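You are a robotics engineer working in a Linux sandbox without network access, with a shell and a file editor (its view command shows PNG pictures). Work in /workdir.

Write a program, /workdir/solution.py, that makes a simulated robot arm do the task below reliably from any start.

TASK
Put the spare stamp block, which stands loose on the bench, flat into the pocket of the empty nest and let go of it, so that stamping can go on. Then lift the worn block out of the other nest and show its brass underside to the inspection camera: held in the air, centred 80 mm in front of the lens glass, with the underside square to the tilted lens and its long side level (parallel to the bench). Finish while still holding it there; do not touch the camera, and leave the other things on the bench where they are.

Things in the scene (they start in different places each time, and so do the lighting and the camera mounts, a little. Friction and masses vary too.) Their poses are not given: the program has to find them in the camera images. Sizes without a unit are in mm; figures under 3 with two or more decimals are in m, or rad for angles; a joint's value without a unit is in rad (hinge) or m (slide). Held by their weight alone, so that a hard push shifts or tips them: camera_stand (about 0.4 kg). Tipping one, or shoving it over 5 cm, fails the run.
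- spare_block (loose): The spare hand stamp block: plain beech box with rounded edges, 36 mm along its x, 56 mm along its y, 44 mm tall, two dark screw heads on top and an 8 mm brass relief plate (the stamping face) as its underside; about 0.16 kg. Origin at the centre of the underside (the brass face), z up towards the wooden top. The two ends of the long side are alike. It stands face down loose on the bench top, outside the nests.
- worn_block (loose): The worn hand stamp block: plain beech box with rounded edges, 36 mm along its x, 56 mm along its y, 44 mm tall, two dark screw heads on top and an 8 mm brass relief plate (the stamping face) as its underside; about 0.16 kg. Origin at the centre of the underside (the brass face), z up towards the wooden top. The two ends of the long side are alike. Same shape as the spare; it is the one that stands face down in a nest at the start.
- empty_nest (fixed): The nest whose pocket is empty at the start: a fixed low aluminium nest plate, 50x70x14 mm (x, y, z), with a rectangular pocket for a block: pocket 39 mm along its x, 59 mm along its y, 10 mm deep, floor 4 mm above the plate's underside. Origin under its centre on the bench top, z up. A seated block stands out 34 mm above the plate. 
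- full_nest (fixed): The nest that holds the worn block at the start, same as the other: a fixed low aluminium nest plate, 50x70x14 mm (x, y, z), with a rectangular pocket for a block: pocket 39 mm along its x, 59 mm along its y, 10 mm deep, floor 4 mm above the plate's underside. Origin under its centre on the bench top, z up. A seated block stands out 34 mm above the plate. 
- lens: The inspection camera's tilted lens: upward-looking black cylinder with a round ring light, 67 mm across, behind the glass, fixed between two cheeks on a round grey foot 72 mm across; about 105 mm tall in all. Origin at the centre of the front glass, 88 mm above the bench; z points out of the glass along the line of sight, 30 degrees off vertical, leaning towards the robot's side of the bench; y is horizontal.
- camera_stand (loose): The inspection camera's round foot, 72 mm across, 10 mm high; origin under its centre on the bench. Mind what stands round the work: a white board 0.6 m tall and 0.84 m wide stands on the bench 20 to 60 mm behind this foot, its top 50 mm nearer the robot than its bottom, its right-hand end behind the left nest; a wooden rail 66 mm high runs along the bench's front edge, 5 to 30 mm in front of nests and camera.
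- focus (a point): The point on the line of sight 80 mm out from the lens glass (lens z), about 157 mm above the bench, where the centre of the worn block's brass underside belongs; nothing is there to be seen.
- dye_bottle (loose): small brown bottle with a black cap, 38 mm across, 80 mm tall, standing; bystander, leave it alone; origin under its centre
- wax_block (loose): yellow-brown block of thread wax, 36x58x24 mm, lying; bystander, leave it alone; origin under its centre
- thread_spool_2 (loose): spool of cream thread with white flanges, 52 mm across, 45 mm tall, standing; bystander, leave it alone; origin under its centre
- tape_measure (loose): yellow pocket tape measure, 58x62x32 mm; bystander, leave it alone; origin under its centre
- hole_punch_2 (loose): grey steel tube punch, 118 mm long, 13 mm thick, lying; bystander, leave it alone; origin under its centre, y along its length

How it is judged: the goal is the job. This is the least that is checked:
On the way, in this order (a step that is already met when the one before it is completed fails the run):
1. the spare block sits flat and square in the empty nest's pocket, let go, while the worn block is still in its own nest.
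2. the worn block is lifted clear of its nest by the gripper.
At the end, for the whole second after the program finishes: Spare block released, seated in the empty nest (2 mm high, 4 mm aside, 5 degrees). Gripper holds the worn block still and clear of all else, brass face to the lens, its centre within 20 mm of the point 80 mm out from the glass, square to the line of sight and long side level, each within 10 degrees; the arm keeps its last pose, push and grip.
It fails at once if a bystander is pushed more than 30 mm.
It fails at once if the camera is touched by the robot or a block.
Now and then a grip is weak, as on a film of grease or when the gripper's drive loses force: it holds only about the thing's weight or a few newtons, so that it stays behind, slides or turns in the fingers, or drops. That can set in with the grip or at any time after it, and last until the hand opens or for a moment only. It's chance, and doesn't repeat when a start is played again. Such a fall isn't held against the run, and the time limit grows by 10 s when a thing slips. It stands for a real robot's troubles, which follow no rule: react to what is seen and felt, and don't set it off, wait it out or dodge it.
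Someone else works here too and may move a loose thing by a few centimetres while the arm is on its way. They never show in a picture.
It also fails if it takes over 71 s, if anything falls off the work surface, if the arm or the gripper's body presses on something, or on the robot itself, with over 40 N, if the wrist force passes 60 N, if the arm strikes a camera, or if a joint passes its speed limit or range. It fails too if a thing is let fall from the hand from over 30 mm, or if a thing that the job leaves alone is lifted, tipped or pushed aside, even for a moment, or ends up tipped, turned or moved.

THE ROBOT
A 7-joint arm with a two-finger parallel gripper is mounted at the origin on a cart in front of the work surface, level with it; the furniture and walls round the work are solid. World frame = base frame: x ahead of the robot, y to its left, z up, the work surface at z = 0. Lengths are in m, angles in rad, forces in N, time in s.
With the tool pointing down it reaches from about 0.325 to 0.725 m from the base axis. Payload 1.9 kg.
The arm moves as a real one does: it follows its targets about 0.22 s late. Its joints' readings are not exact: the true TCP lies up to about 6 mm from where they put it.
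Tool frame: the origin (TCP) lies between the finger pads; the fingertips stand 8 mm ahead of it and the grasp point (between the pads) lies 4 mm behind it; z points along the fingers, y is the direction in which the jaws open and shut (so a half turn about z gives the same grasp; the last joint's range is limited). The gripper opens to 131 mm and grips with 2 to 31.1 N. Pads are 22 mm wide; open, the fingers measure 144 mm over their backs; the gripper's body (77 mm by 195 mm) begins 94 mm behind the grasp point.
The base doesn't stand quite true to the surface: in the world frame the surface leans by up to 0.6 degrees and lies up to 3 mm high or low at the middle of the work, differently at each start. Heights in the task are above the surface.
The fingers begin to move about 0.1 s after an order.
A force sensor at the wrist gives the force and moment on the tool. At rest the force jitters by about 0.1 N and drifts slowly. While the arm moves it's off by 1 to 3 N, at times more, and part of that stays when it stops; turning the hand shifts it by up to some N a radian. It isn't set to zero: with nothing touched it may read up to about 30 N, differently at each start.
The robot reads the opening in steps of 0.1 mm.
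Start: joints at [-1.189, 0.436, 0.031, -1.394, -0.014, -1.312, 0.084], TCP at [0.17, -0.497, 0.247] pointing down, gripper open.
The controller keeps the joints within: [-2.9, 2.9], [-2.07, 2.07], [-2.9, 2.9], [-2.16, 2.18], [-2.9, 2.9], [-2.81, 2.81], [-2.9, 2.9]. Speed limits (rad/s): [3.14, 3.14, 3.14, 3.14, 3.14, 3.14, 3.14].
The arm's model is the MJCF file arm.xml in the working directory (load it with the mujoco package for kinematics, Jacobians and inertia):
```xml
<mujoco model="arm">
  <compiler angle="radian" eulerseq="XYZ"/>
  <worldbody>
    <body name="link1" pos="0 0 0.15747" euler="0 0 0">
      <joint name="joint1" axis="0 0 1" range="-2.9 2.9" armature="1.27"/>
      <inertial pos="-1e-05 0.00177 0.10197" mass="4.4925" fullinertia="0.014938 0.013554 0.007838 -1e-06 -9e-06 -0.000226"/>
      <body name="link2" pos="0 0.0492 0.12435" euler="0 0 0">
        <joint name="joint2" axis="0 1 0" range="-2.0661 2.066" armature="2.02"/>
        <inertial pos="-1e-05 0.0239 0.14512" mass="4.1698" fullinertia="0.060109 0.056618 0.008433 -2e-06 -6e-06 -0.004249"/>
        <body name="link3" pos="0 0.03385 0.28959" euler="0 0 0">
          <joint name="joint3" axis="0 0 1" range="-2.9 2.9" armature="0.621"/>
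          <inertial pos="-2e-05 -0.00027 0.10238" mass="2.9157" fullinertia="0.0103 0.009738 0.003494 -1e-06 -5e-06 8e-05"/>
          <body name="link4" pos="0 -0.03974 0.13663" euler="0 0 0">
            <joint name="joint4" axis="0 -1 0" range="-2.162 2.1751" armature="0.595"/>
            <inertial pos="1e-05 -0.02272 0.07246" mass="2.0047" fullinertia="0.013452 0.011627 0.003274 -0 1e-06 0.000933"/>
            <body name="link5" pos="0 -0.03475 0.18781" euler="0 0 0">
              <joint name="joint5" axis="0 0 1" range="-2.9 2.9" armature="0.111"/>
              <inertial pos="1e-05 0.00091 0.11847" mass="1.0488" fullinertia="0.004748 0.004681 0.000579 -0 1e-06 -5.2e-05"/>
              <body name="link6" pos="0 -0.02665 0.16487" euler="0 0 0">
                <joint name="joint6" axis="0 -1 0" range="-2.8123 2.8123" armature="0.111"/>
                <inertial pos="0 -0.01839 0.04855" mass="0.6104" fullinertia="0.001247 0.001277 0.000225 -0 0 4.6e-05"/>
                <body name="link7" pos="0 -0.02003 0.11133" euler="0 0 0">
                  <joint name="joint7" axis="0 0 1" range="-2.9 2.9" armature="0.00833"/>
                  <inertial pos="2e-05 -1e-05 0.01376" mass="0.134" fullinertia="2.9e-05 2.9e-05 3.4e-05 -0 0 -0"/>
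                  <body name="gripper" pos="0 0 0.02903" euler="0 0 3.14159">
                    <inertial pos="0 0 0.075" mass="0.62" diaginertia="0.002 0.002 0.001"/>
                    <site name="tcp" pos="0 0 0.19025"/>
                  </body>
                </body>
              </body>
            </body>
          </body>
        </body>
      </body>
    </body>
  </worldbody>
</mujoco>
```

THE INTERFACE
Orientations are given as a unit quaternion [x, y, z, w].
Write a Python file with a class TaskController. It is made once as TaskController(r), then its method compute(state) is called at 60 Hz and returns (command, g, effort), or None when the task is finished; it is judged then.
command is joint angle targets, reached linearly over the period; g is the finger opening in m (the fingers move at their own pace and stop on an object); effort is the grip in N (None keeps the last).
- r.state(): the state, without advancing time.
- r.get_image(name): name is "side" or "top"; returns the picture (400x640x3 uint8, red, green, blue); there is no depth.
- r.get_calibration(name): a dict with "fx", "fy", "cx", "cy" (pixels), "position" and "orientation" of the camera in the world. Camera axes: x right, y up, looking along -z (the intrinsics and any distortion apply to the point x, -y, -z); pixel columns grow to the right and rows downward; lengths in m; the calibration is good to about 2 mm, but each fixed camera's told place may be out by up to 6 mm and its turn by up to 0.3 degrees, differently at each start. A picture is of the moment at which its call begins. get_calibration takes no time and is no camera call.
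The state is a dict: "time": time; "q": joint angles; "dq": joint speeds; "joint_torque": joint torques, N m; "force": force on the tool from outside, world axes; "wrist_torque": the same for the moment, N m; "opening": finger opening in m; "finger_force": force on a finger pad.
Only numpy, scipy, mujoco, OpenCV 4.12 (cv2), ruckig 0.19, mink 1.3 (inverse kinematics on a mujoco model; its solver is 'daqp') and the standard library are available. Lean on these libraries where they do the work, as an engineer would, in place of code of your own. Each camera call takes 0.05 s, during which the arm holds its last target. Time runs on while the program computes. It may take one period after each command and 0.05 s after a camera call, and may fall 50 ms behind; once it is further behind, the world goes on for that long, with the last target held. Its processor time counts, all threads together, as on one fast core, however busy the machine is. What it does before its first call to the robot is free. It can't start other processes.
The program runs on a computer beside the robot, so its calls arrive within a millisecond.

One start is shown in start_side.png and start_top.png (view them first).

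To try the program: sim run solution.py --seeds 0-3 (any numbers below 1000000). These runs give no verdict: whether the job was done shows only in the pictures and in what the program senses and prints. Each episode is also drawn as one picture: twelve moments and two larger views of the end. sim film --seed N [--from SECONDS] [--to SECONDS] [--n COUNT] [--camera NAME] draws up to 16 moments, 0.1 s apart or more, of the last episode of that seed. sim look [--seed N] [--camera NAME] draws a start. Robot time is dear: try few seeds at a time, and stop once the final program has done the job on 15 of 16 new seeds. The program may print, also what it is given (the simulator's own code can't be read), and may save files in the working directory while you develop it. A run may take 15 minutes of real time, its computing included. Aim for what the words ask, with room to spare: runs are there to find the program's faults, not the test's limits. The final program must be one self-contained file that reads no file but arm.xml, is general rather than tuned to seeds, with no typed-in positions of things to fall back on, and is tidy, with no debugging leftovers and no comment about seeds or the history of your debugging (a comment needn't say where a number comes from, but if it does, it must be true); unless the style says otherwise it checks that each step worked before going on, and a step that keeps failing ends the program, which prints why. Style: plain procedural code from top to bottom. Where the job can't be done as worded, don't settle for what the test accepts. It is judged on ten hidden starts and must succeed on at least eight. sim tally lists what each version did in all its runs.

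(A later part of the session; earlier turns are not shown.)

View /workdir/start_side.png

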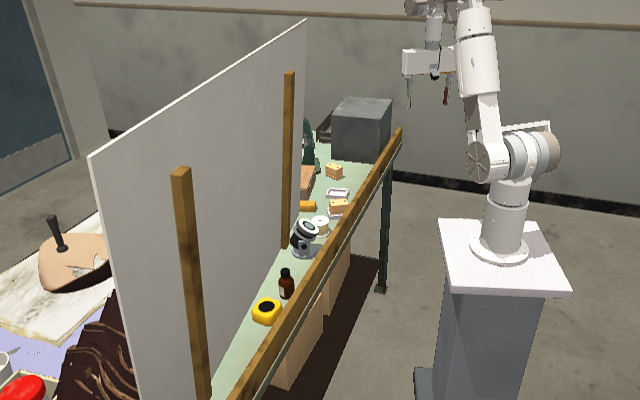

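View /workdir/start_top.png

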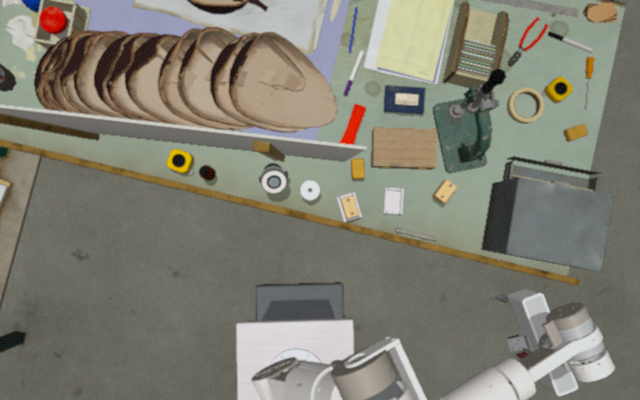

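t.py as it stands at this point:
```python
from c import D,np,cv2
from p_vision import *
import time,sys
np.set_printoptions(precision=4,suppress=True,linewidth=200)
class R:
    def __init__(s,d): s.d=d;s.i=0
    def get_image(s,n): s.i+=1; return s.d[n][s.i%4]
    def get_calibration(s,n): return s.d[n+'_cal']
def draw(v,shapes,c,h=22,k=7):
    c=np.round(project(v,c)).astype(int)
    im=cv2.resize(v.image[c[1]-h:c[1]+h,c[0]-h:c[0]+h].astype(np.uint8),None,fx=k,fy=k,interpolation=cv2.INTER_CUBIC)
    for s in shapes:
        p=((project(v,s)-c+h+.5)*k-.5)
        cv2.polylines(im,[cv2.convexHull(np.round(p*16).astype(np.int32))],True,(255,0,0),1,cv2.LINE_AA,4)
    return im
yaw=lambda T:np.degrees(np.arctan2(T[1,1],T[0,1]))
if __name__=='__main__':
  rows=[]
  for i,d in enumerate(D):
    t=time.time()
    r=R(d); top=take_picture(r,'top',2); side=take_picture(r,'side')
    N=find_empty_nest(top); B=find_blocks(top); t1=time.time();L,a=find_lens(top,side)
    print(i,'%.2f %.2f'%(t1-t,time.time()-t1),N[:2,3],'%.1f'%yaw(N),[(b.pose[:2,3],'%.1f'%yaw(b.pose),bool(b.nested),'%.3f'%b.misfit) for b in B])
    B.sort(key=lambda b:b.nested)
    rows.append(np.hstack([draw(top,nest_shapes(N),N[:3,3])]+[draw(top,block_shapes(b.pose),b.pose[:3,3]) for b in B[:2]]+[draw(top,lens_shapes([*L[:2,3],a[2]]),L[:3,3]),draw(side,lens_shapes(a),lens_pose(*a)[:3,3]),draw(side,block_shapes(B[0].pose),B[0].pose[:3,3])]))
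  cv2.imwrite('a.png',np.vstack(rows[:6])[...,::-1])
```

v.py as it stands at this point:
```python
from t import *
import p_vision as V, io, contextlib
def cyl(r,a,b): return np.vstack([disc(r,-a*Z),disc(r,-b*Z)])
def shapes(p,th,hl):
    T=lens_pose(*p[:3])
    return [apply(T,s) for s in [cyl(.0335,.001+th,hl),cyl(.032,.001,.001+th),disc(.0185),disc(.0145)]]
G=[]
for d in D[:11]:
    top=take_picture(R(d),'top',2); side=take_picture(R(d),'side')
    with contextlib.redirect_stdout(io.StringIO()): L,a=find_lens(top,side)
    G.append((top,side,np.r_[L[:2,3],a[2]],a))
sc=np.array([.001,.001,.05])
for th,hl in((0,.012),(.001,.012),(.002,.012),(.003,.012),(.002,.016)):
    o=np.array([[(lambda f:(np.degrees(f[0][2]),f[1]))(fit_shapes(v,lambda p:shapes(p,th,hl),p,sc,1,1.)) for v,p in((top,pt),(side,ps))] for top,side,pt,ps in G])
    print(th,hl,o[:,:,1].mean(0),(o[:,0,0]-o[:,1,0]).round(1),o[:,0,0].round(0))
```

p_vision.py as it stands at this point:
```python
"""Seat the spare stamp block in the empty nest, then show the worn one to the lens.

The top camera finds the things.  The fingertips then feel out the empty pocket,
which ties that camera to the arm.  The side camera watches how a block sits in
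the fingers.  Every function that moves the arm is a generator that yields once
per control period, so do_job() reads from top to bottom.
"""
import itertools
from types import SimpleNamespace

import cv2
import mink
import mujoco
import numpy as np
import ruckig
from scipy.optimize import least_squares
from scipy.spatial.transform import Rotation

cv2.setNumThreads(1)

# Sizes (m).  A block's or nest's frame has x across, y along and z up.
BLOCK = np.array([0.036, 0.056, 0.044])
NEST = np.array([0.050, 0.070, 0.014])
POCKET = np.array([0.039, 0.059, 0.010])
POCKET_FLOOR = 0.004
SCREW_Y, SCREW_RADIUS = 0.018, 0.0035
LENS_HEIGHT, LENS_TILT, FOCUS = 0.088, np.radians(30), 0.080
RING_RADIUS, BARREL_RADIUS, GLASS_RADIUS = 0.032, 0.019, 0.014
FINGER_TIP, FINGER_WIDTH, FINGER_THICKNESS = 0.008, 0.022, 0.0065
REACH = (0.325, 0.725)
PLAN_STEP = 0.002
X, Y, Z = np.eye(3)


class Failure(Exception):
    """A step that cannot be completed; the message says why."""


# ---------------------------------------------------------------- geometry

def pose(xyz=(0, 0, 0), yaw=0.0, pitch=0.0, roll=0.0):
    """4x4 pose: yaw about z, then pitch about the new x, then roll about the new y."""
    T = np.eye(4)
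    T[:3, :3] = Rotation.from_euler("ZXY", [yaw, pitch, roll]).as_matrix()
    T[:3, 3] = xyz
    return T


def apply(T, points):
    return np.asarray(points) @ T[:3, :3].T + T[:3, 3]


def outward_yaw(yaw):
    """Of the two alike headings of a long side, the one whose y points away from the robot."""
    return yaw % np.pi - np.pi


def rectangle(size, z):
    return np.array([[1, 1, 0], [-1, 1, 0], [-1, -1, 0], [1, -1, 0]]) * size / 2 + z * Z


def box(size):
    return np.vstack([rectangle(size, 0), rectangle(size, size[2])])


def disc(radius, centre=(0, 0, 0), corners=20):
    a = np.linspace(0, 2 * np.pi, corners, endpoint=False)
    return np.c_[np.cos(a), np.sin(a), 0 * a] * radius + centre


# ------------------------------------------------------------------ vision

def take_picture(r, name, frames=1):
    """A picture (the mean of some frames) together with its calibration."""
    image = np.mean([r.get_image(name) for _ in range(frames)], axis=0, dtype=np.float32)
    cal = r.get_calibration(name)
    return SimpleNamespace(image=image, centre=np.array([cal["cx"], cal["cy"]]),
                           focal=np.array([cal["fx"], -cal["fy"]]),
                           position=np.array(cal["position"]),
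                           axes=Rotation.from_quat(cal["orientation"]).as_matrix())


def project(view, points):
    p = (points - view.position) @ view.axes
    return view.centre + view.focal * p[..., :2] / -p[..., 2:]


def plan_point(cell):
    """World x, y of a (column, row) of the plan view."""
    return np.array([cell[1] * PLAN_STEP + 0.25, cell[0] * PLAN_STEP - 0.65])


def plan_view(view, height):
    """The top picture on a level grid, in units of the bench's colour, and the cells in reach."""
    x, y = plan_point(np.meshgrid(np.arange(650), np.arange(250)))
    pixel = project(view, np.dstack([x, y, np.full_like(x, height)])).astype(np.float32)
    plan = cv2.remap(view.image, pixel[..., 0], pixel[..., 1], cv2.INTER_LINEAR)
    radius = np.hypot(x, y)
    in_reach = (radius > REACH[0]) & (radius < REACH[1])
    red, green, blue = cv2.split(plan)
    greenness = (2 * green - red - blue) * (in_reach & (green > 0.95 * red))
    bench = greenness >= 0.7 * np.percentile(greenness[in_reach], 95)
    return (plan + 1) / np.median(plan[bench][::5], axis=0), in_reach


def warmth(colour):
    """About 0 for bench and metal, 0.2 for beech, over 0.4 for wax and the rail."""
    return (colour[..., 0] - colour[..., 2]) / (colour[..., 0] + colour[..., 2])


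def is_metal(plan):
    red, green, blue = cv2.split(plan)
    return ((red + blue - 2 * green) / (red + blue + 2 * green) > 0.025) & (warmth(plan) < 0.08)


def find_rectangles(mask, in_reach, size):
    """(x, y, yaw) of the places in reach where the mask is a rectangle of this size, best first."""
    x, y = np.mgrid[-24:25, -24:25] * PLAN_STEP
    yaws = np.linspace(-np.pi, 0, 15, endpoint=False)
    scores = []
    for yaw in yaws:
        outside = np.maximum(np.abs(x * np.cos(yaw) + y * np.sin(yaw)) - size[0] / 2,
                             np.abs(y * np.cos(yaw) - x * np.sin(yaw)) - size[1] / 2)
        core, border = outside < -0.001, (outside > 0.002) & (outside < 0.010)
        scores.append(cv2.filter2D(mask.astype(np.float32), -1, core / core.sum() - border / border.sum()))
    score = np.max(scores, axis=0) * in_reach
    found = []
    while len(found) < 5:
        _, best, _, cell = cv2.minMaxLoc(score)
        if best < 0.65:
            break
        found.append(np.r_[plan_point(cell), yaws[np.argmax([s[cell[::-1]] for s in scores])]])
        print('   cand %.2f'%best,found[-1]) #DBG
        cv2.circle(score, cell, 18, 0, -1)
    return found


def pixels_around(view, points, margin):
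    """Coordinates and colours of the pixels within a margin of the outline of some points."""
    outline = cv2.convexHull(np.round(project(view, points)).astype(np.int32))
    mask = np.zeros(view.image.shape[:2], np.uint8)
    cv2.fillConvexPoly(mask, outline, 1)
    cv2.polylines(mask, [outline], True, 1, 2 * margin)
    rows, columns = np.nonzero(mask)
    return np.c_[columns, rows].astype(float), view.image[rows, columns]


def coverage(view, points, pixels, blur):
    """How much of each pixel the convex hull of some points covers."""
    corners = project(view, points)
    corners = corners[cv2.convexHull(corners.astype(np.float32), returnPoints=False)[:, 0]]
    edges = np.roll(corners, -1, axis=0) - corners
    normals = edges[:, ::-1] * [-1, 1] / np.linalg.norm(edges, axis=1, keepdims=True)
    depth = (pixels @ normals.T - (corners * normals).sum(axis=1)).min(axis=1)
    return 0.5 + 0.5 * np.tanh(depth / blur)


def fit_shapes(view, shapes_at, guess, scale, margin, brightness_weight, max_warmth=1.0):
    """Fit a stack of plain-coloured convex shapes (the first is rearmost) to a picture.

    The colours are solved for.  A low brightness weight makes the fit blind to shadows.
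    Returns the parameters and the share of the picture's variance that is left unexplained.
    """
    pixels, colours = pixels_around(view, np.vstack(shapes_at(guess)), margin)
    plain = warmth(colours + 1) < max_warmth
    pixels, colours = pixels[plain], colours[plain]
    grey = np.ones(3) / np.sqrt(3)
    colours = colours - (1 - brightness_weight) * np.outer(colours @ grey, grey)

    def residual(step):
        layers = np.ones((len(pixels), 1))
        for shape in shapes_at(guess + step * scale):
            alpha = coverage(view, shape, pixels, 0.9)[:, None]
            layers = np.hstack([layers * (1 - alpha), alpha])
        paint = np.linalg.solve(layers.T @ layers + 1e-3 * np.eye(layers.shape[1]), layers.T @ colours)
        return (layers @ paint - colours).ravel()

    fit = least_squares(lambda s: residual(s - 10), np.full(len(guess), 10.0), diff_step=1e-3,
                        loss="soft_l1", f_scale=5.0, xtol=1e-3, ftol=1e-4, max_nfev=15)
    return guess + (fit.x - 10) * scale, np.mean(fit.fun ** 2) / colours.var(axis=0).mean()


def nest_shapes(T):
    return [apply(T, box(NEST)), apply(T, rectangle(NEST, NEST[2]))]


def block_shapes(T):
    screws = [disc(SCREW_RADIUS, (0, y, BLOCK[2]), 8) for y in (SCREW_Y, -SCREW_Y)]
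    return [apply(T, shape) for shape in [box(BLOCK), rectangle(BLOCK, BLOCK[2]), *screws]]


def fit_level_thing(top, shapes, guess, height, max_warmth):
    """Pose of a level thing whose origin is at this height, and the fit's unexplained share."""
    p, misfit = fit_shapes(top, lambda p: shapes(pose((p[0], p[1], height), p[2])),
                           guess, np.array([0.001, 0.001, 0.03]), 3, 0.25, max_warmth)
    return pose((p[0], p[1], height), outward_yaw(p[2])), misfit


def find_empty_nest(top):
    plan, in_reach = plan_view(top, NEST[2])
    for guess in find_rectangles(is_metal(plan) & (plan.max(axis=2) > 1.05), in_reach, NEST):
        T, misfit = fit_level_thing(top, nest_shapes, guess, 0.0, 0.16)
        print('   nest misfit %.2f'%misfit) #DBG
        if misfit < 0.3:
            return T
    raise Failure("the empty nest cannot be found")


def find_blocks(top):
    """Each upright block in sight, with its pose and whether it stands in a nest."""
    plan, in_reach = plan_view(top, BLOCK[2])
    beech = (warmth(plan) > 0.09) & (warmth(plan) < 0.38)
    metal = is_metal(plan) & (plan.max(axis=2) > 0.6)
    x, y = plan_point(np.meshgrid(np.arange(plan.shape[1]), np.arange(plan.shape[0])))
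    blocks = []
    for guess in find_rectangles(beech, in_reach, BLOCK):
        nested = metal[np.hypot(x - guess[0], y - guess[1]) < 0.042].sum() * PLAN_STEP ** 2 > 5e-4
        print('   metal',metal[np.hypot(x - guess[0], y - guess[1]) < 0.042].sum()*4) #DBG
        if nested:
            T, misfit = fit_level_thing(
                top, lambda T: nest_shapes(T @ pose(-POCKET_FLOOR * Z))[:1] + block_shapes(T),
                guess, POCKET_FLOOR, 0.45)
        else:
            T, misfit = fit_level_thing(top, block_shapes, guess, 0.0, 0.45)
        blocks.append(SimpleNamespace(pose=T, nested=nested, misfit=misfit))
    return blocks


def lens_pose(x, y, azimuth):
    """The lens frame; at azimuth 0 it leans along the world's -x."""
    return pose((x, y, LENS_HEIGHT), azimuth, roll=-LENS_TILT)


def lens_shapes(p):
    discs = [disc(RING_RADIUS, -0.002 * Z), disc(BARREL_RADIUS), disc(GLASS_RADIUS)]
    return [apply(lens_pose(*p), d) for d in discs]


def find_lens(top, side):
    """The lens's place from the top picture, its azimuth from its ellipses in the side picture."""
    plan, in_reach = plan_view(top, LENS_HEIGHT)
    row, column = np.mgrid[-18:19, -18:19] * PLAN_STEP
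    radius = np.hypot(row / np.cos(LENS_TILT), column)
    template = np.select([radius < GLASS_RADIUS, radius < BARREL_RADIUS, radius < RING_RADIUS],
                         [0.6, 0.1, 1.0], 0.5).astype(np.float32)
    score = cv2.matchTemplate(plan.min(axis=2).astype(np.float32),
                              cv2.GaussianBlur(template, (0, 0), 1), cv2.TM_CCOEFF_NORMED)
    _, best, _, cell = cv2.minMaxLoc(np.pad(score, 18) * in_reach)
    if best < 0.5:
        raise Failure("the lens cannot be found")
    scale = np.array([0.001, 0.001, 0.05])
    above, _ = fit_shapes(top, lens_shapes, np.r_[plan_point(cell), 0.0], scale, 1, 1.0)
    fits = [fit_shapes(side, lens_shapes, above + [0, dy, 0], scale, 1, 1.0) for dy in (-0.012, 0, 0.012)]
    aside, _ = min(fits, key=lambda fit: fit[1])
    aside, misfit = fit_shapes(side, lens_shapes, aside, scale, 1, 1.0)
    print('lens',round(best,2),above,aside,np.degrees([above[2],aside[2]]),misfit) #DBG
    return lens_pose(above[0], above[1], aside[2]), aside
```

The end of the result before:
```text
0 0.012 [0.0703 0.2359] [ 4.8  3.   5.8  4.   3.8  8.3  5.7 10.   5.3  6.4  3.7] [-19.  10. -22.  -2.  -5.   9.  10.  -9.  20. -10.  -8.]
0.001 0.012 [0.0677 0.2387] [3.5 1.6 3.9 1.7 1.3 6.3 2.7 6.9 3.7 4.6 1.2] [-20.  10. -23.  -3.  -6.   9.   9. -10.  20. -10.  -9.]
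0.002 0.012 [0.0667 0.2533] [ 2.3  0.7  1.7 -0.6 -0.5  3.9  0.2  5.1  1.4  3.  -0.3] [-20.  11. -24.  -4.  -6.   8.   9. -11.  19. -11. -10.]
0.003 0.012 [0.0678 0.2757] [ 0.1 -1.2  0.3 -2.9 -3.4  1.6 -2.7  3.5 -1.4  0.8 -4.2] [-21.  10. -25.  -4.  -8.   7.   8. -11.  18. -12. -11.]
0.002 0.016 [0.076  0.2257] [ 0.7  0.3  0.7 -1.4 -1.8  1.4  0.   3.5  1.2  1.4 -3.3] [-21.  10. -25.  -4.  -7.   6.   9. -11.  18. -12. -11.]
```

```bash
cd /workdir; cat > v.py <<'E'
from t import *
d=D[11]; top=take_picture(R(d),'top',4); side=take_picture(R(d),'side')
a=cv2.resize(top.image[60:290,400:640].astype(np.uint8),None,fx=4,fy=4,interpolation=cv2.INTER_CUBIC)
b=cv2.resize(side.image[85:200,285:415].astype(np.uint8),None,fx=8,fy=8,interpolation=cv2.INTER_CUBIC)
cv2.imwrite('a.png',np.hstack([a,b])[...,::-1])
E
python v.py
```

View /workdir/a.png

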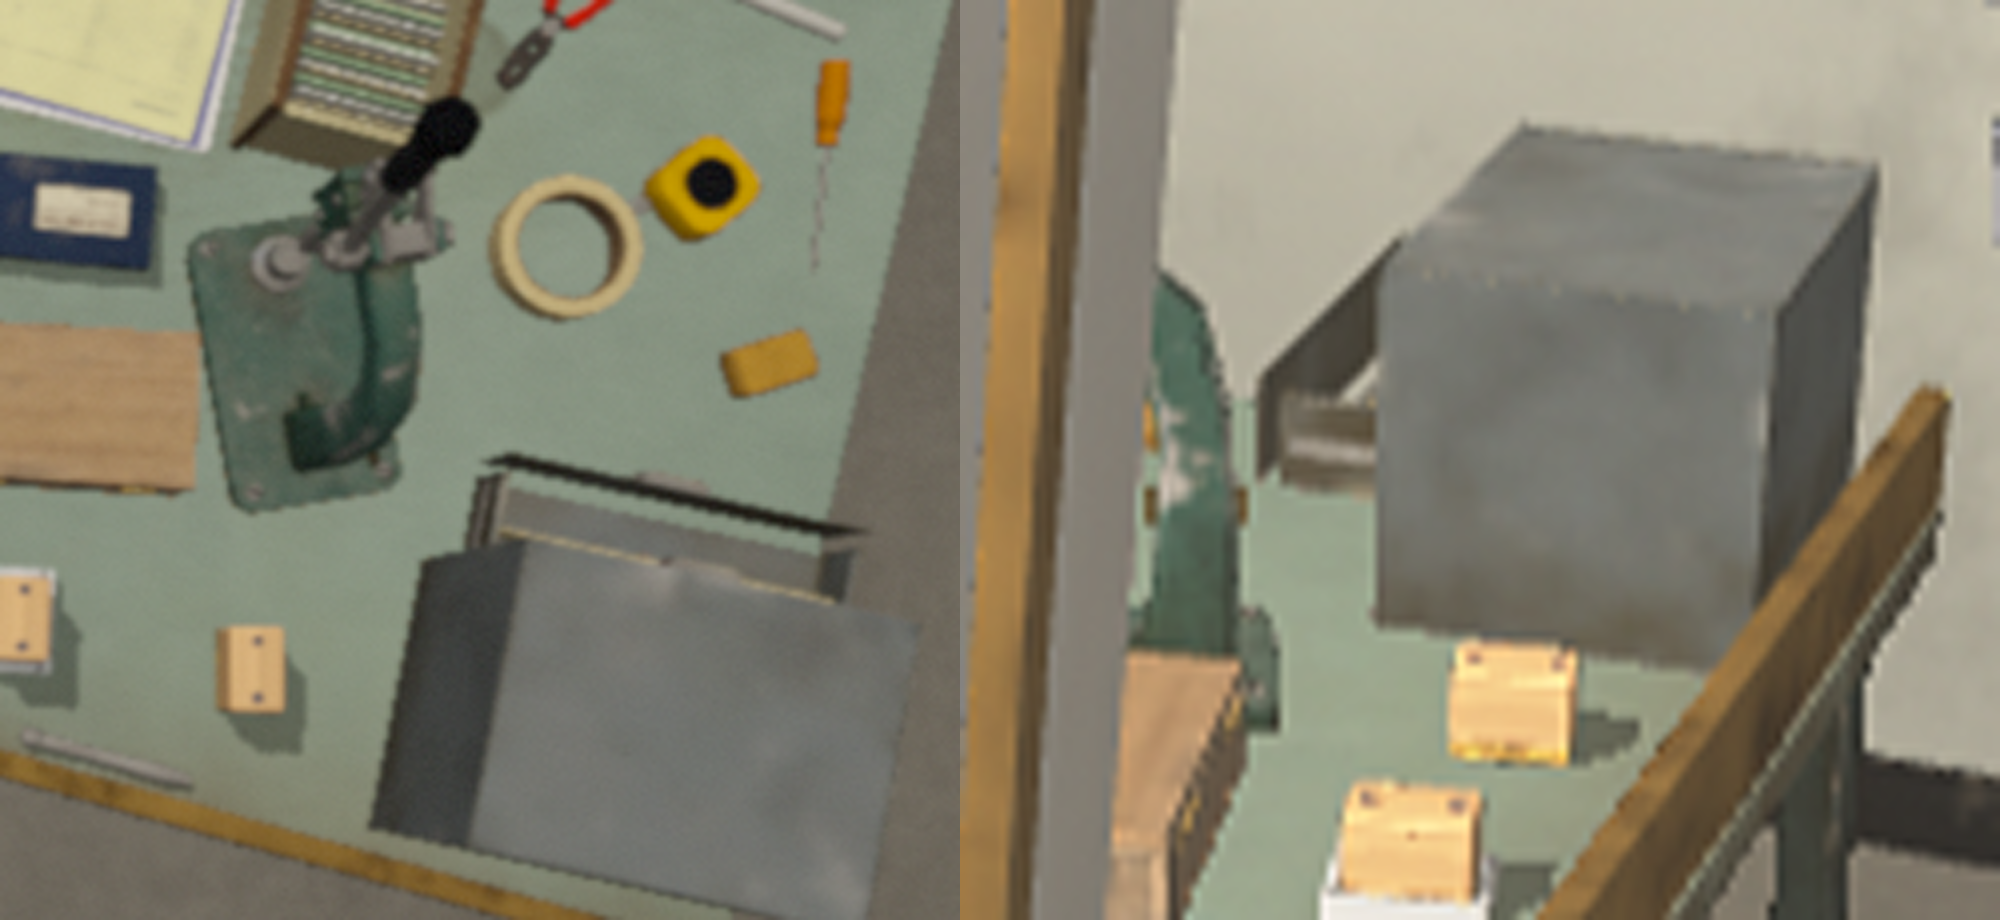

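```bash
cd /workdir; cat > v.py <<'E'
from t import *
d=D[11]; top=take_picture(R(d),'top',4); side=take_picture(R(d),'side')
def tri(a,b):
    a=np.array(a)/4+[400,60]-.375; b=(np.array(b)-[960,0])/8+[285,85]-.44
    f=least_squares(lambda p:np.r_[project(top,p)-a,project(side,p)-b],[.4,-.5,.1]); print(f.x,f.fun.round(1))
tri((422,563),(1377,625)); tri((522,540),(1385,262)); tri((470,848),(1778,315)); tri((250,512),(1278,730)); tri((300,465),(1235,640)); tri((415,400),(1215,340))
def onz(a,z):
    a=np.array(a)/4+[400,60]-.375; print(least_squares(lambda p:project(top,np.r_[p,z])-a,[.4,-.5]).x)
onz((370,828),0)
E
python v.py
```

```text
[ 0.5119 -0.5596  0.0005] [-0.1 -2.5  3.6  0.3]
[ 0.5112 -0.5524  0.1886] [-0.1 -2.3  3.6  0.3]
[ 0.3285 -0.5201  0.1847] [ 0.  -2.4  3.7  0. ]
[ 0.5466 -0.4426 -0.0031] [-0.2 -2.6  3.6  0.3]
[ 0.5735 -0.4677  0.03  ] [-0.2 -1.9  2.7  0.3]
[ 0.5938 -0.4979  0.1664] [-0.1 -0.6  0.8  0.1]
[ 0.3239 -0.5218]
```

```bash
cd /workdir; python - <<'E'
s=open('p_vision.py').read()
a=s.index('def lens_shapes'); 
s=s[:a]+'''def lens_shapes(p):
    housing = np.vstack([disc(HOUSING_RADIUS, -0.003 * Z), disc(HOUSING_RADIUS, -0.016 * Z)])
    ring = np.vstack([disc(RING_RADIUS, -0.001 * Z), disc(RING_RADIUS, -0.003 * Z)])
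    return [apply(lens_pose(*p), s) for s in (housing, ring, disc(BARREL_RADIUS), disc(GLASS_RADIUS))]


def shifted(view, shift):
    """The view with its camera moved sideways and up."""
    return SimpleNamespace(**{**vars(view), "position": view.position + view.axes[:, :2] @ shift})


def register(side, shapes, brightness_weight):
    """The shift of the side camera that lays these shapes over their picture."""
    def fit(guess, margin):
        return fit_shapes(side, lambda shift: [s - side.axes[:, :2] @ shift for s in shapes],
                          guess, np.full(2, 0.003), margin, brightness_weight)

    guesses = [np.array(g) for g in itertools.product(np.linspace(-0.024, 0.024, 9), repeat=2)]
    pixels, colours = pixels_around(side, np.vstack(shapes), 4)
    best = min(guesses, key=lambda g: np.square(
        paint_error(shifted(side, g), shapes, pixels, dimmed(colours, brightness_weight))).sum())
    return fit(best, 2)[0]


def find_lens(top, side):
    """The lens's pose, and the side camera's shift that agrees with the top camera there."""
    plan, in_reach = plan_view(top, LENS_HEIGHT)
    row, column = np.mgrid[-18:19, -18:19] * PLAN_STEP
    radius = np.hypot(row / np.cos(LENS_TILT), column)
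    template = np.select([radius < GLASS_RADIUS, radius < BARREL_RADIUS, radius < RING_RADIUS],
                         [0.6, 0.1, 1.0], 0.5).astype(np.float32)
    score = cv2.matchTemplate(plan.min(axis=2).astype(np.float32),
                              cv2.GaussianBlur(template, (0, 0), 1), cv2.TM_CCOEFF_NORMED)
    _, best, _, cell = cv2.minMaxLoc(np.pad(score, 18) * in_reach)
    if best < 0.6:
        raise Failure("the lens cannot be found")
    scale = np.array([0.001, 0.001, 0.05])
    above = np.r_[plan_point(cell), 0.0]
    for _ in range(2):
        above, _ = fit_shapes(top, lens_shapes, above, scale, 1, 1.0)
    shift = register(side, lens_shapes(above), 1.0)
    aside, _ = fit_shapes(shifted(side, shift), lens_shapes, above, scale, 1, 1.0)
    print('lens',round(best,2),above,aside,np.degrees([above[2],aside[2]]),shift) #DBG
    return lens_pose(above[0], above[1], (above[2] + aside[2]) / 2), shift


def dark_obstacles(top):
    """World x, y of the foot of dark things, such as the drawer box and the press."""
    plan = cv2.blur(plan_view(top, 0.0)[0], (3, 3))
    dark = (plan.max(axis=2) < 0.7) & (is_metal(plan) | (warmth(plan) < -0.08))
    rows, columns = np.nonzero(cv2.morphologyEx(dark.astype(np.uint8), cv2.MORPH_OPEN, np.ones((7, 7))))
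    return plan_point((columns, rows)).T
'''
s=s.replace("RING_RADIUS, BARREL_RADIUS, GLASS_RADIUS = 0.032, 0.019, 0.014","HOUSING_RADIUS, RING_RADIUS, BARREL_RADIUS, GLASS_RADIUS = 0.0335, 0.032, 0.0185, 0.0145")
a=s.index('def fit_shapes'); b=s.index('def nest_shapes')
s=s[:a]+'''def dimmed(colours, brightness_weight):
    """Colours with their grey part scaled down, so that shadows count for little."""
    return colours - (1 - brightness_weight) * colours.mean(axis=1, keepdims=True)


def paint_error(view, shapes, pixels, colours):
    """What is left of the colours when a stack of convex shapes, rearmost first, is painted in."""
    layers = np.ones((len(pixels), 1))
    for shape in shapes:
        alpha = coverage(view, shape, pixels)[:, None]
        layers = np.hstack([layers * (1 - alpha), alpha])
    paint = np.linalg.solve(layers.T @ layers + 1e-3 * np.eye(layers.shape[1]), layers.T @ colours)
    return (layers @ paint - colours).ravel()


def minimise(residual, guess, scale, outlier):
    """Robust least squares in steps of about `scale`; returns the parameters and the residual."""
    fit = least_squares(lambda s: residual(guess + (s - 10) * scale), np.full(len(guess), 10.0),
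                        diff_step=1e-3, loss="soft_l1", f_scale=outlier, xtol=1e-3, ftol=1e-4, max_nfev=15)
    return guess + (fit.x - 10) * scale, fit.fun


def fit_shapes(view, shapes_at, guess, scale, margin, brightness_weight, max_warmth=1.0):
    """Parameters that lay shapes over their picture, and the share of it left unexplained."""
    pixels, colours = pixels_around(view, np.vstack(shapes_at(guess)), margin)
    plain = warmth(colours + 1) < max_warmth
    pixels, colours = pixels[plain], dimmed(colours[plain], brightness_weight)
    p, error = minimise(lambda p: paint_error(view, shapes_at(p), pixels, colours), guess, scale, 5.0)
    return p, np.mean(error ** 2) / colours.var(axis=0).mean()


'''+s[b:]
s=s.replace("def coverage(view, points, pixels, blur):","def coverage(view, points, pixels, blur=0.9):")
s=s.replace("        blocks.append(SimpleNamespace(pose=T, nested=nested, misfit=misfit))","        if misfit < 0.35:\n            blocks.append(SimpleNamespace(pose=T, nested=nested, misfit=misfit))")
s=s.replace("        if misfit < 0.3:\n            return T","        if misfit < 0.4:\n            return T")
s=''.join(l for l in s.splitlines(True) if not ('#DBG' in l and ('cand' in l or 'metal' in l or 'nest misfit' in l)))
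open('p_vision.py','w').write(s)
E
cat > v.py <<'E'
from t import *
out=[]
for d in D[:12]:
    top=take_picture(R(d),'top',2); side=take_picture(R(d),'side')
    t=time.time();L,a=find_lens(top,side); t1=time.time()
    b=[b for b in find_blocks(top) if not b.nested][0]
    print('     ',register(side,block_shapes(b.pose)[:2],.25),t1-t)
    o=dark_obstacles(top); im=(plan_view(top,0)[0]*150).clip(0,255).astype(np.uint8)
    im[np.round((o[:,0]-.25)/.002).astype(int),np.round((o[:,1]+.65)/.002).astype(int),0]=255
    out.append(im[::-1,::-1][:,300:])
cv2.imwrite('a.png',np.vstack([np.hstack(out[i:i+4]) for i in (0,4,8)])[...,::-1])
E
python v.py
cat > p_motion.py <<'E'


# ------------------------------------------------------------------ motion
# Poses are in the frame in which the top camera sees the bench; arm.offset leads from there to
# the arm's own frame.  The hand's frame lies at the TCP, with x along the jaws' travel and z up
# the fingers, so that it is parallel to the frame of a block that it holds.

PERIOD = 1 / 60
HAND_TO_TOOL = np.array([[0, 1, 0], [1, 0, 0], [0, 0, -1.0]])
FAST, GENTLE, FEELING = 0.35, 0.12, 0.014    # m/s
FULL_GRIP = 31.0
TOUCH_FORCE, KNOCK_FORCE = 2.0, 18.0


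def make_arm(r):
    model = mujoco.MjModel.from_xml_path("arm.xml")
    posture = mink.PostureTask(model, cost=[0, 0, 0.01, 0, 0, 0, 0])
    posture.set_target(np.zeros(7))
    state = r.state()
    arm = SimpleNamespace(r=r, state=state, forces=[state["force"]], q=np.array(state["q"]),
                          opening=state["opening"], offset=np.zeros(3), holding=False,
                          kinematics=mink.Configuration(model), posture=posture,
                          limits=[mink.ConfigurationLimit(model)],
                          task=mink.FrameTask("tcp", "site", 1.0, 0.5),
                          planner=ruckig.Ruckig(6, PERIOD), path=ruckig.InputParameter(6))
    arm.path.synchronization = ruckig.Synchronization.Phase
    restart_path(arm, hand_pose(arm))
    return arm


def coordinates(T):
    """x, y, z, yaw, pitch, roll of a pose."""
    yaw, pitch, roll = Rotation.from_matrix(T[:3, :3]).as_euler("ZXY")
    return np.r_[T[:3, 3], (yaw + 1.5 * np.pi) % (2 * np.pi) - 1.5 * np.pi, pitch, roll]


def hand_pose(arm):
    """Where the joint readings put the hand."""
    arm.kinematics.update(arm.state["q"])
    T = arm.kinematics.get_transform_frame_to_world("tcp", "site").as_matrix()
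    T[:3, :3] = T[:3, :3] @ HAND_TO_TOOL.T
    T[:3, 3] -= arm.offset
    return T


def restart_path(arm, T):
    """Make the hand's target stand still at this pose."""
    arm.path.current_position = coordinates(T)
    arm.path.current_velocity = arm.path.current_acceleration = np.zeros(6)
    aim(arm, T)


def aim(arm, T):
    arm.target = T
    arm.task.set_target(mink.SE3.from_rotation_and_translation(
        mink.SO3.from_matrix(T[:3, :3] @ HAND_TO_TOOL), T[:3, 3] + arm.offset))
    arm.kinematics.update(arm.q)
    for _ in range(2):
        step = mink.solve_ik(arm.kinematics, [arm.task, arm.posture], 1.0, "daqp", 1e-8, limits=arm.limits)
        arm.kinematics.integrate_inplace(step, 1.0)
    arm.q = arm.kinematics.q


def force(arm, samples):
    return np.mean(arm.forces[-samples:], axis=0)


def wait(arm, seconds):
    for _ in range(round(seconds / PERIOD)):
        yield


def settle(arm, within=0.0005):
    """Wait for the arm to catch up with its target."""
    for _ in range(60):
        error = coordinates(hand_pose(arm)) - coordinates(arm.target)
        if np.linalg.norm(error[:3]) < within and np.abs(error[3:]).max() < 10 * within:
            break
        yield


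def path_to(arm, T, speed):
    """Lead the hand's target to a pose; yields the distance still to go once per period."""
    per_axis = np.array([1, 1, 1, 4, 4, 4])
    arm.path.target_position = coordinates(T)
    arm.path.max_velocity = per_axis * max(speed, np.abs(arm.path.current_velocity / per_axis).max())
    arm.path.max_acceleration = per_axis * 1.0
    arm.path.max_jerk = per_axis * 10.0
    output = ruckig.OutputParameter(6)
    arm.planner.reset()
    result = ruckig.Result.Working
    while result == ruckig.Result.Working:
        result = arm.planner.update(arm.path, output)
        output.pass_to_input(arm.path)
        aim(arm, pose(output.new_position[:3], *output.new_position[3:]))
        yield np.linalg.norm(arm.target[:3, 3] - T[:3, 3])


def move(arm, T, speed=FAST, blend=0.0):
    """Move the hand to a pose, or to within `blend` of it if another move follows."""
    for distance in path_to(arm, T, speed):
        yield
        if distance < blend:
            break


def feel(arm, travel, speed=FEELING):
    """Creep along a vector until something resists; returns the hand's pose there, or None."""
    direction = travel / np.linalg.norm(travel)
    yield from settle(arm)
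    yield from wait(arm, 0.1)
    rest = force(arm, 6)
    for _ in itertools.chain(path_to(arm, pose(travel) @ arm.target, speed), range(20)):
        yield
        if (rest - force(arm, 2)) @ direction > TOUCH_FORCE:
            contact = hand_pose(arm)
            gone = (contact[:3, 3] - arm.target[:3, 3]) @ direction
            restart_path(arm, pose((gone - 0.0005) * direction) @ arm.target)
            return contact
    return None


def set_fingers(arm, opening):
    """Open or shut the fingers and wait until they stand still."""
    arm.opening = opening
    yield from wait(arm, 0.2)
    for _ in range(20):
        before = arm.state["opening"]
        yield from wait(arm, 0.05)
        if abs(arm.state["opening"] - before) < 0.0002:
            break
E
cat > p_exp.py <<'E'
import pickle,time
np.set_printoptions(precision=2,suppress=True,linewidth=200)
LEAN=np.radians(8)
SN=[];LOG=[]
def snap(arm,tag,held=None):
    SN.append(dict(tag=tag,hand=hand_pose(arm),opening=arm.state['opening'],held=held,side=take_picture(arm.r,'side'),top=take_picture(arm.r,'top')))
def rel(N,T): return (np.linalg.inv(N)@T)[:3,3]*1e3 if T is not None else None
def do_job(arm):
    top=take_picture(arm.r,'top',2); snap(arm,'start')
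    N=find_empty_nest(top); B=find_blocks(top)
    S=[b for b in B if not b.nested][0].pose; W=[b for b in B if b.nested][0].pose
    L,sh=find_lens(top,SN[0]['side'])
    arm.opening=0
    yield from move(arm,N@pose(.11*Z,pitch=LEAN),blend=.03)
    yield from move(arm,N@pose(.034*Z))
    c=yield from feel(arm,-.032*Z); print(arm.state['time'],'floor',rel(N,c),arm.state['opening'])
    z=rel(N,c)[2]/1e3
    res=[]
    for ax in(0,1):
      for sg in(1,-1):
        yield from move(arm,N@pose((z+.003)*Z),GENTLE)
        c=yield from feel(arm,sg*N[:3,ax]*.035); print(arm.state['time'],ax,sg,rel(N,c)); res.append(rel(N,c)[ax]/1e3)
    print('width',(res[0]-res[1])*1e3,(res[2]-res[3])*1e3)
    yield from move(arm,N@pose((z+.003)*Z),GENTLE)
    e=N[:3,:3]@[(res[0]+res[1])/2,(res[2]+res[3])/2,z-.012]; print('e',e*1e3)
    arm.offset=e; restart_path(arm,pose(-e)@arm.target)
    yield from move(arm,N@pose(.11*Z,pitch=LEAN),blend=.03)
    arm.opening=.064
    yield from move(arm,S@pose(.11*Z),blend=.02)
    yield from move(arm,S@pose(.062*Z))
    c=yield from feel(arm,-.039*Z,.03); print('grasp',rel(S,c))
    yield from set_fingers(arm,0); held=pose(-.023*Z); snap(arm,'grasp',held)
    H=np.linalg.inv(held)
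    yield from move(arm,S@pose(.11*Z),blend=.01)
    edge=lambda x,y,z,p:N@pose((x,y,z),pitch=p)@pose(.028*Y)@H
    yield from move(arm,edge(0,-.0235,.085,LEAN)); yield from settle(arm,.001); snap(arm,'high',held)
    yield from move(arm,edge(0,-.0235,.02,LEAN)); yield from settle(arm,.001); snap(arm,'low',held)
    ed=lambda c:rel(N,c@held@pose(-.028*Y)) if c is not None else None
    c=yield from feel(arm,-.02*Z); print('dip',ed(c)); z=ed(c)[2]/1e3
    yield from move(arm,edge(0,-.0235,z+.002,LEAN),GENTLE)
    c=yield from feel(arm,-.014*N[:3,1]); print('wall',ed(c)); y=ed(c)[1]/1e3+.0015
    yield from move(arm,edge(0,y,z+.002,LEAN),GENTLE)
    yield from move(arm,edge(0,y,z+.002,0),.04)
    c=yield from feel(arm,-.01*Z); print('floor',ed(c)); z=ed(c)[2]/1e3
    for h in(.001,.005):
      for ax in(0,1):
       for sg in(1,-1):
        yield from move(arm,edge(0,y,z+h,0),GENTLE)
        c=yield from feel(arm,sg*N[:3,ax]*.006,.007); print(h,ax,sg,ed(c))
    yield from move(arm,edge(0,y,z+.0005,0),GENTLE); yield from settle(arm)
    yield from set_fingers(arm,.056)
    yield from move(arm,N@pose(.11*Z,pitch=LEAN),blend=.02)
    yield from move(arm,pose((.33,-.22,.13),-np.pi/2)); yield from settle(arm,.005); snap(arm,'park')
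    yield from move(arm,W@pose(.11*Z,pitch=LEAN),blend=.02)
    yield from move(arm,W@pose(.062*Z))
    c=yield from feel(arm,-.039*Z,.03); print('grasp',rel(W,c))
    yield from set_fingers(arm,0); snap(arm,'grasp2',held)
    yield from move(arm,W@pose(.045*Z),GENTLE,blend=.003)
    yield from move(arm,W@pose(.11*Z,pitch=LEAN)); yield from settle(arm,.001); snap(arm,'high2',held)
    yield from move(arm,pose((-.02,-.08,.0))@L@pose(.09*Z)@H,blend=.03)
    yield from move(arm,L@pose(.08*Z)@H); yield from settle(arm); snap(arm,'final',held)
    print(arm.state['time'])
class TaskController:
    def __init__(self,r):
        self.arm=make_arm(r); self.job=do_job(self.arm)
    def compute(self,state):
        a=self.arm; a.state=state; a.forces.append(state['force'])
        LOG.append(dict(state,T=a.target))
        try: next(self.job)
        except Exception as e:
            if not isinstance(e,StopIteration):
                import traceback; print(traceback.format_exc())
            pickle.dump((SN,LOG),open('log/e%d.pkl'%time.time(),'wb')); return None
        return a.q,a.opening,FULL_GRIP
E
cat p_vision.py p_motion.py p_exp.py > exp2.py; sim run exp2.py --seeds 1
```

View /workdir/a.png

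```text
lens 0.8 [ 0.5329  0.0722 -0.365 ] [ 0.5329  0.0721 -0.3989] [-20.911  -22.8534] [-0.0057  0.0054]
      [-0.0039  0.0087] 0.1503586769104004
lens 0.87 [0.5223 0.0583 0.1697] [ 0.5222  0.0546 -0.1734] [ 9.7212 -9.9324] [0.0119 0.0266]
      [ 0.0005 -0.0044] 0.13377714157104492
lens 0.79 [ 0.5289  0.1145 -0.4257] [ 0.5289  0.1144 -0.4427] [-24.3911 -25.3637] [0.001  0.0006]
      [-0.0014 -0.0002] 0.1423943042755127
lens 0.84 [ 0.5204  0.0744 -0.076 ] [ 0.5205  0.0744 -0.052 ] [-4.3525 -2.9767] [0.0063 0.0005]
      [0.0096 0.0015] 0.14159440994262695
lens 0.81 [ 0.5346  0.0803 -0.1455] [ 0.5346  0.0803 -0.1211] [-8.3393 -6.9402] [0.0023 0.0073]
      [0.0048 0.0131] 0.1388256549835205
lens 0.89 [0.5232 0.1286 0.1309] [0.5231 0.1279 0.0628] [7.5009 3.6   ] [0.0006 0.0011]
      [-0.003   0.0019] 0.1382277011871338
lens 0.85 [0.5271 0.0556 0.157 ] [0.5271 0.0555 0.1474] [8.9964 8.4455] [0.0009 0.0008]
      [0.0031 0.0048] 0.1261732578277588
lens 0.86 [ 0.5328  0.1081 -0.2004] [ 0.5327  0.1079 -0.2677] [-11.4819 -15.3359] [ 0.0002 -0.0012]
      [-0.0003  0.0024] 0.15895724296569824
lens 0.84 [0.5286 0.0957 0.328 ] [0.5287 0.0955 0.3119] [18.7945 17.8685] [-0.0021 -0.0059]
      [-0.0023 -0.0072] 0.12998437881469727
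lens 0.87 [ 0.5318  0.0524 -0.1892] [ 0.5318  0.0523 -0.2503] [-10.8389 -14.3416] [0.0009 0.0037]
      [0.0021 0.0057] 0.13780975341796875
lens 0.81 [ 0.538   0.0713 -0.1857] [ 0.538   0.0712 -0.1919] [-10.6389 -10.9977] [-0.0031  0.0114]
      [-0.0002  0.0129] 0.14582395553588867
lens 0.81 [ 0.5158  0.0711 -0.3293] [ 0.5157  0.0711 -0.3083] [-18.8696 -17.6618] [0.018  0.0006]
      [ 0.0206 -0.0008] 0.16449451446533203
seed 1: ran (54.03 s, 0.58 s of it while the program computed)
  peaks (forces smoothed over 0.04 s; joint_speed as a share of its limit): {'wrist_N': 7.29, 'joint_speed': 0.47}
  printed:
    lens 0.87 [0.52 0.06 0.17] [ 0.52  0.05 -0.17] [ 9.78 -9.57] [0.01 0.03]
    5.075 floor [0.02 0.01 9.7 ] 0.000468
    7.4583 0 1 [18.39 -0.03 12.68]
    9.2583 0 -1 [-6.9   0.02 12.74]
    11.825 1 1 [-0.02 18.36 12.55]
    14.475 1 -1 [ -0.02 -18.95  12.89]
    width 25.28698499981108 37.30941287329836
    e [-0.78 -5.7  -2.3 ]
    grasp None
    dip [  0.   -23.47   7.03]
    wall [  0.12 -30.41   9.64]
    floor [  0.12 -28.41   5.01]
    0.001 0 1 [  1.32 -28.94   6.21]
    0.001 0 -1 [ -1.63 -29.09   5.99]
    0.001 1 1 [  0.33 -27.94   5.71]
    0.001 1 -1 [  0.03 -30.93   6.29]
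    0.005 0 1 [  1.3  -28.59  10.24]
    0.005 0 -1 [ -1.68 -29.04  10.1 ]
    0.005 1 1 [  0.35 -27.85   9.71]
    0.005 1 -1 [  0.04 -30.91  10.33]
    grasp None
    52.475
seed 1 drawn, picture: /workdir/pics/film_14_1.png
1 run
```

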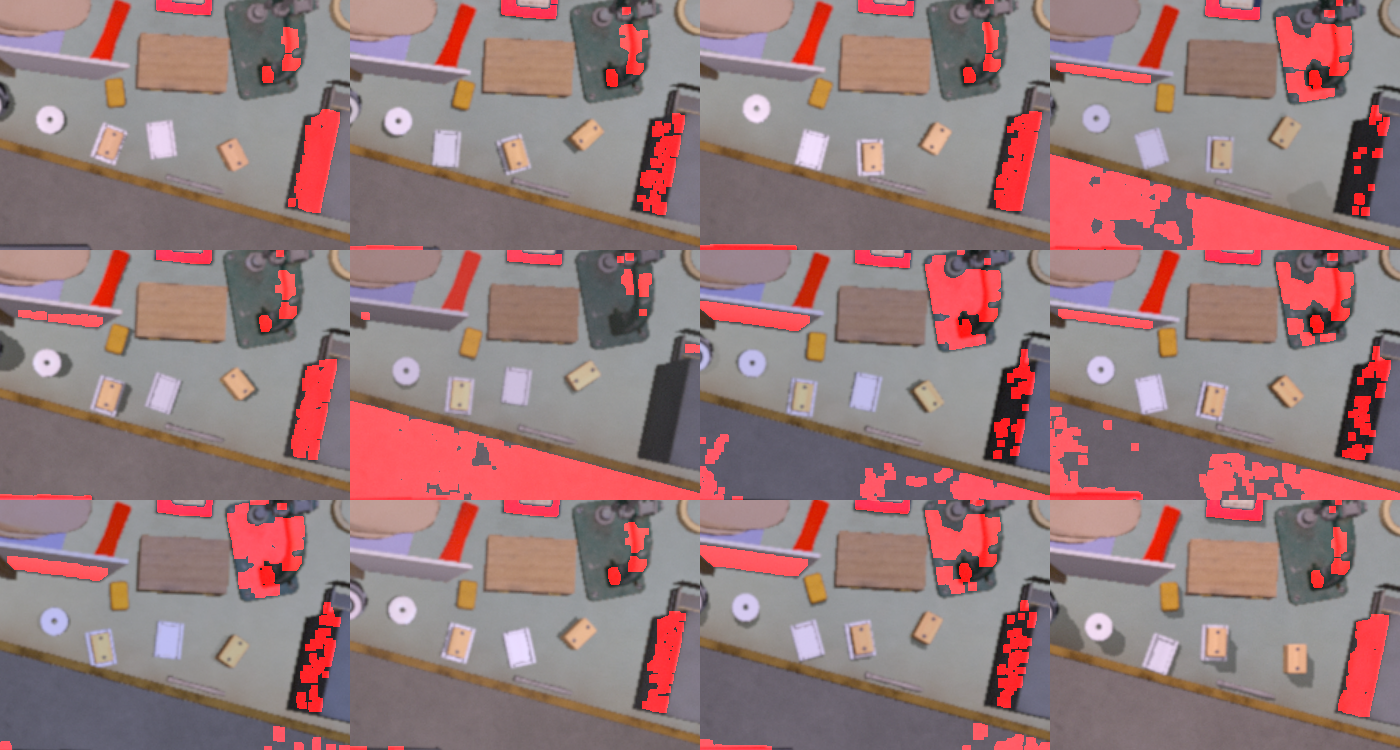

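View /workdir/pics/film_14_1.png

```bash
cd /workdir; cat > v.py <<'E'
from t import *
import pickle,glob
SN,LOG=pickle.load(open(sorted(glob.glob('log/e1*.pkl'))[-1],'rb'))
s0=SN[0]; b=[b for b in find_blocks(s0['top']) if not b.nested][0]
sh=register(s0['side'],block_shapes(b.pose)[:2],.25)
def fingers(T,o): return [apply(T,box(np.array([.0065,.022,.09]))+[s*(o/2+.00325),0,-.008]) for s in(1,-1)]
out=[]
for s in SN:
    if s['held'] is None: continue
    v=shifted(s['side'],sh); T=s['hand']@s['held']
    out.append(np.vstack([draw(v,[],T[:3,3]+[0,0,.02]),draw(v,block_shapes(T)[:2]+fingers(s['hand'],.036),T[:3,3]+[0,0,.02]),draw(s['top'],block_shapes(T)[:2],T[:3,3])]))
cv2.imwrite('b.png',np.hstack(out)[...,::-1])
for d in D:
    p=plan_view(take_picture(R(d),'top',2),0)[0].max(2)
    g=lambda x,y:p[int((x-.25)/.002)-2:int((x-.25)/.002)+3,int((y+.65)/.002)-2:int((y+.65)/.002)+3].mean()
    print(round(g(.42,-.57),2),round(g(.585,-.48),2),round(g(.61,-.45),2),round(g(.33,-.2),2),np.sort(cv2.blur(p,(5,5))[75:150,80:330].ravel())[50].round(2))
E
python v.py
```

View /workdir/b.png

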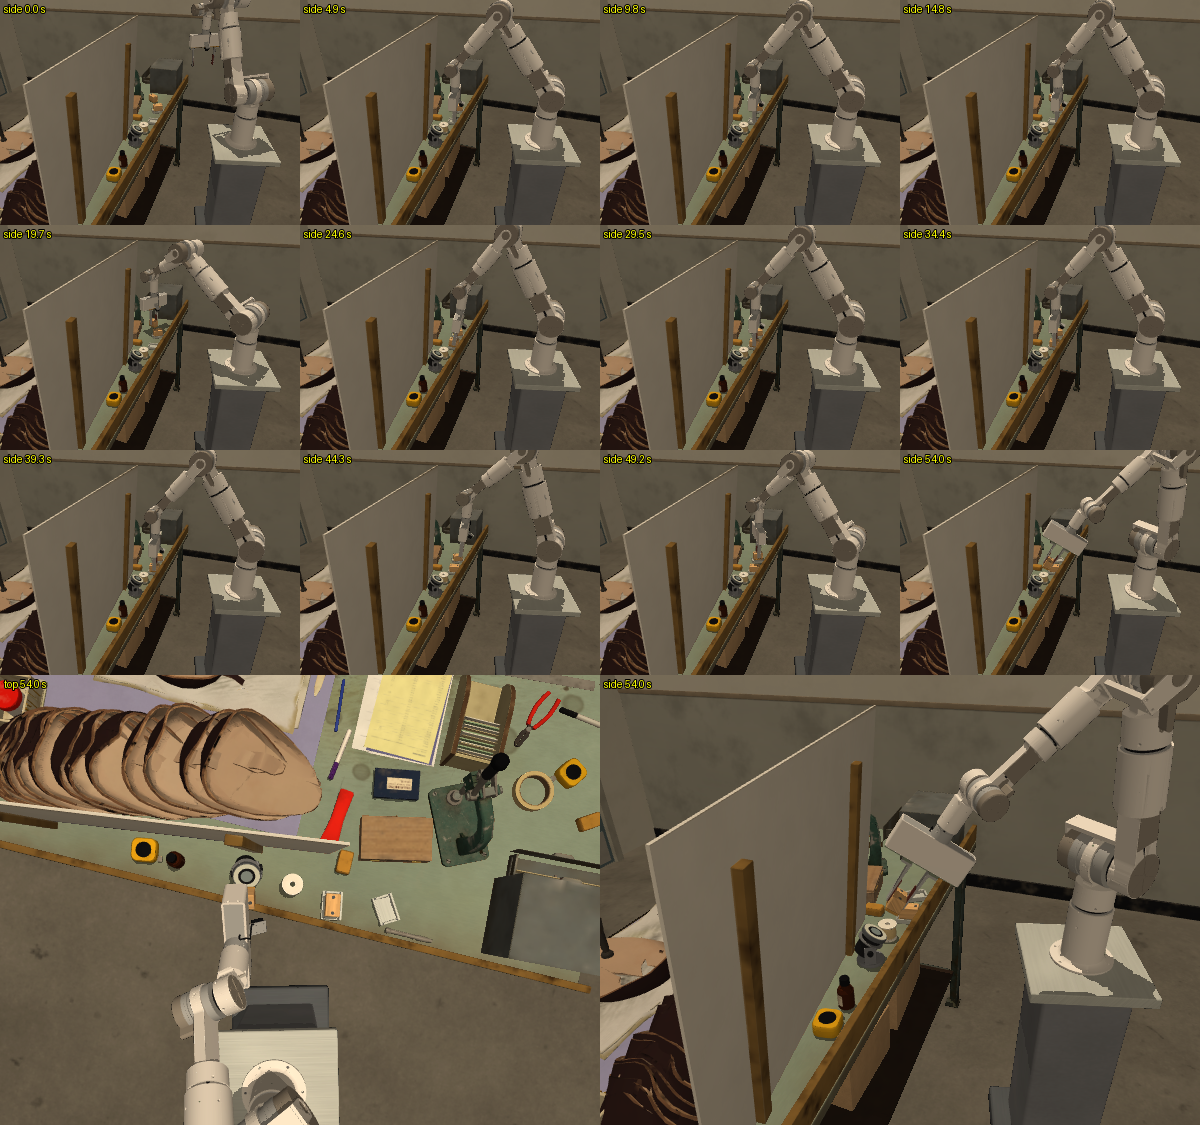

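```text
0.48 0.31 0.65 0.83 0.75
0.35 0.24 0.65 0.84 0.68
0.37 0.28 0.69 0.82 0.74
0.27 0.2 0.64 0.7 0.62
0.46 0.33 0.66 0.83 0.59
0.38 0.35 0.6 0.7 0.65
0.24 0.16 0.64 0.73 0.61
0.28 0.22 0.61 0.74 0.66
0.28 0.2 0.67 0.75 0.61
0.4 0.27 0.67 0.84 0.76
0.3 0.34 0.64 0.75 0.64
0.52 0.31 0.74 0.86 0.67
```

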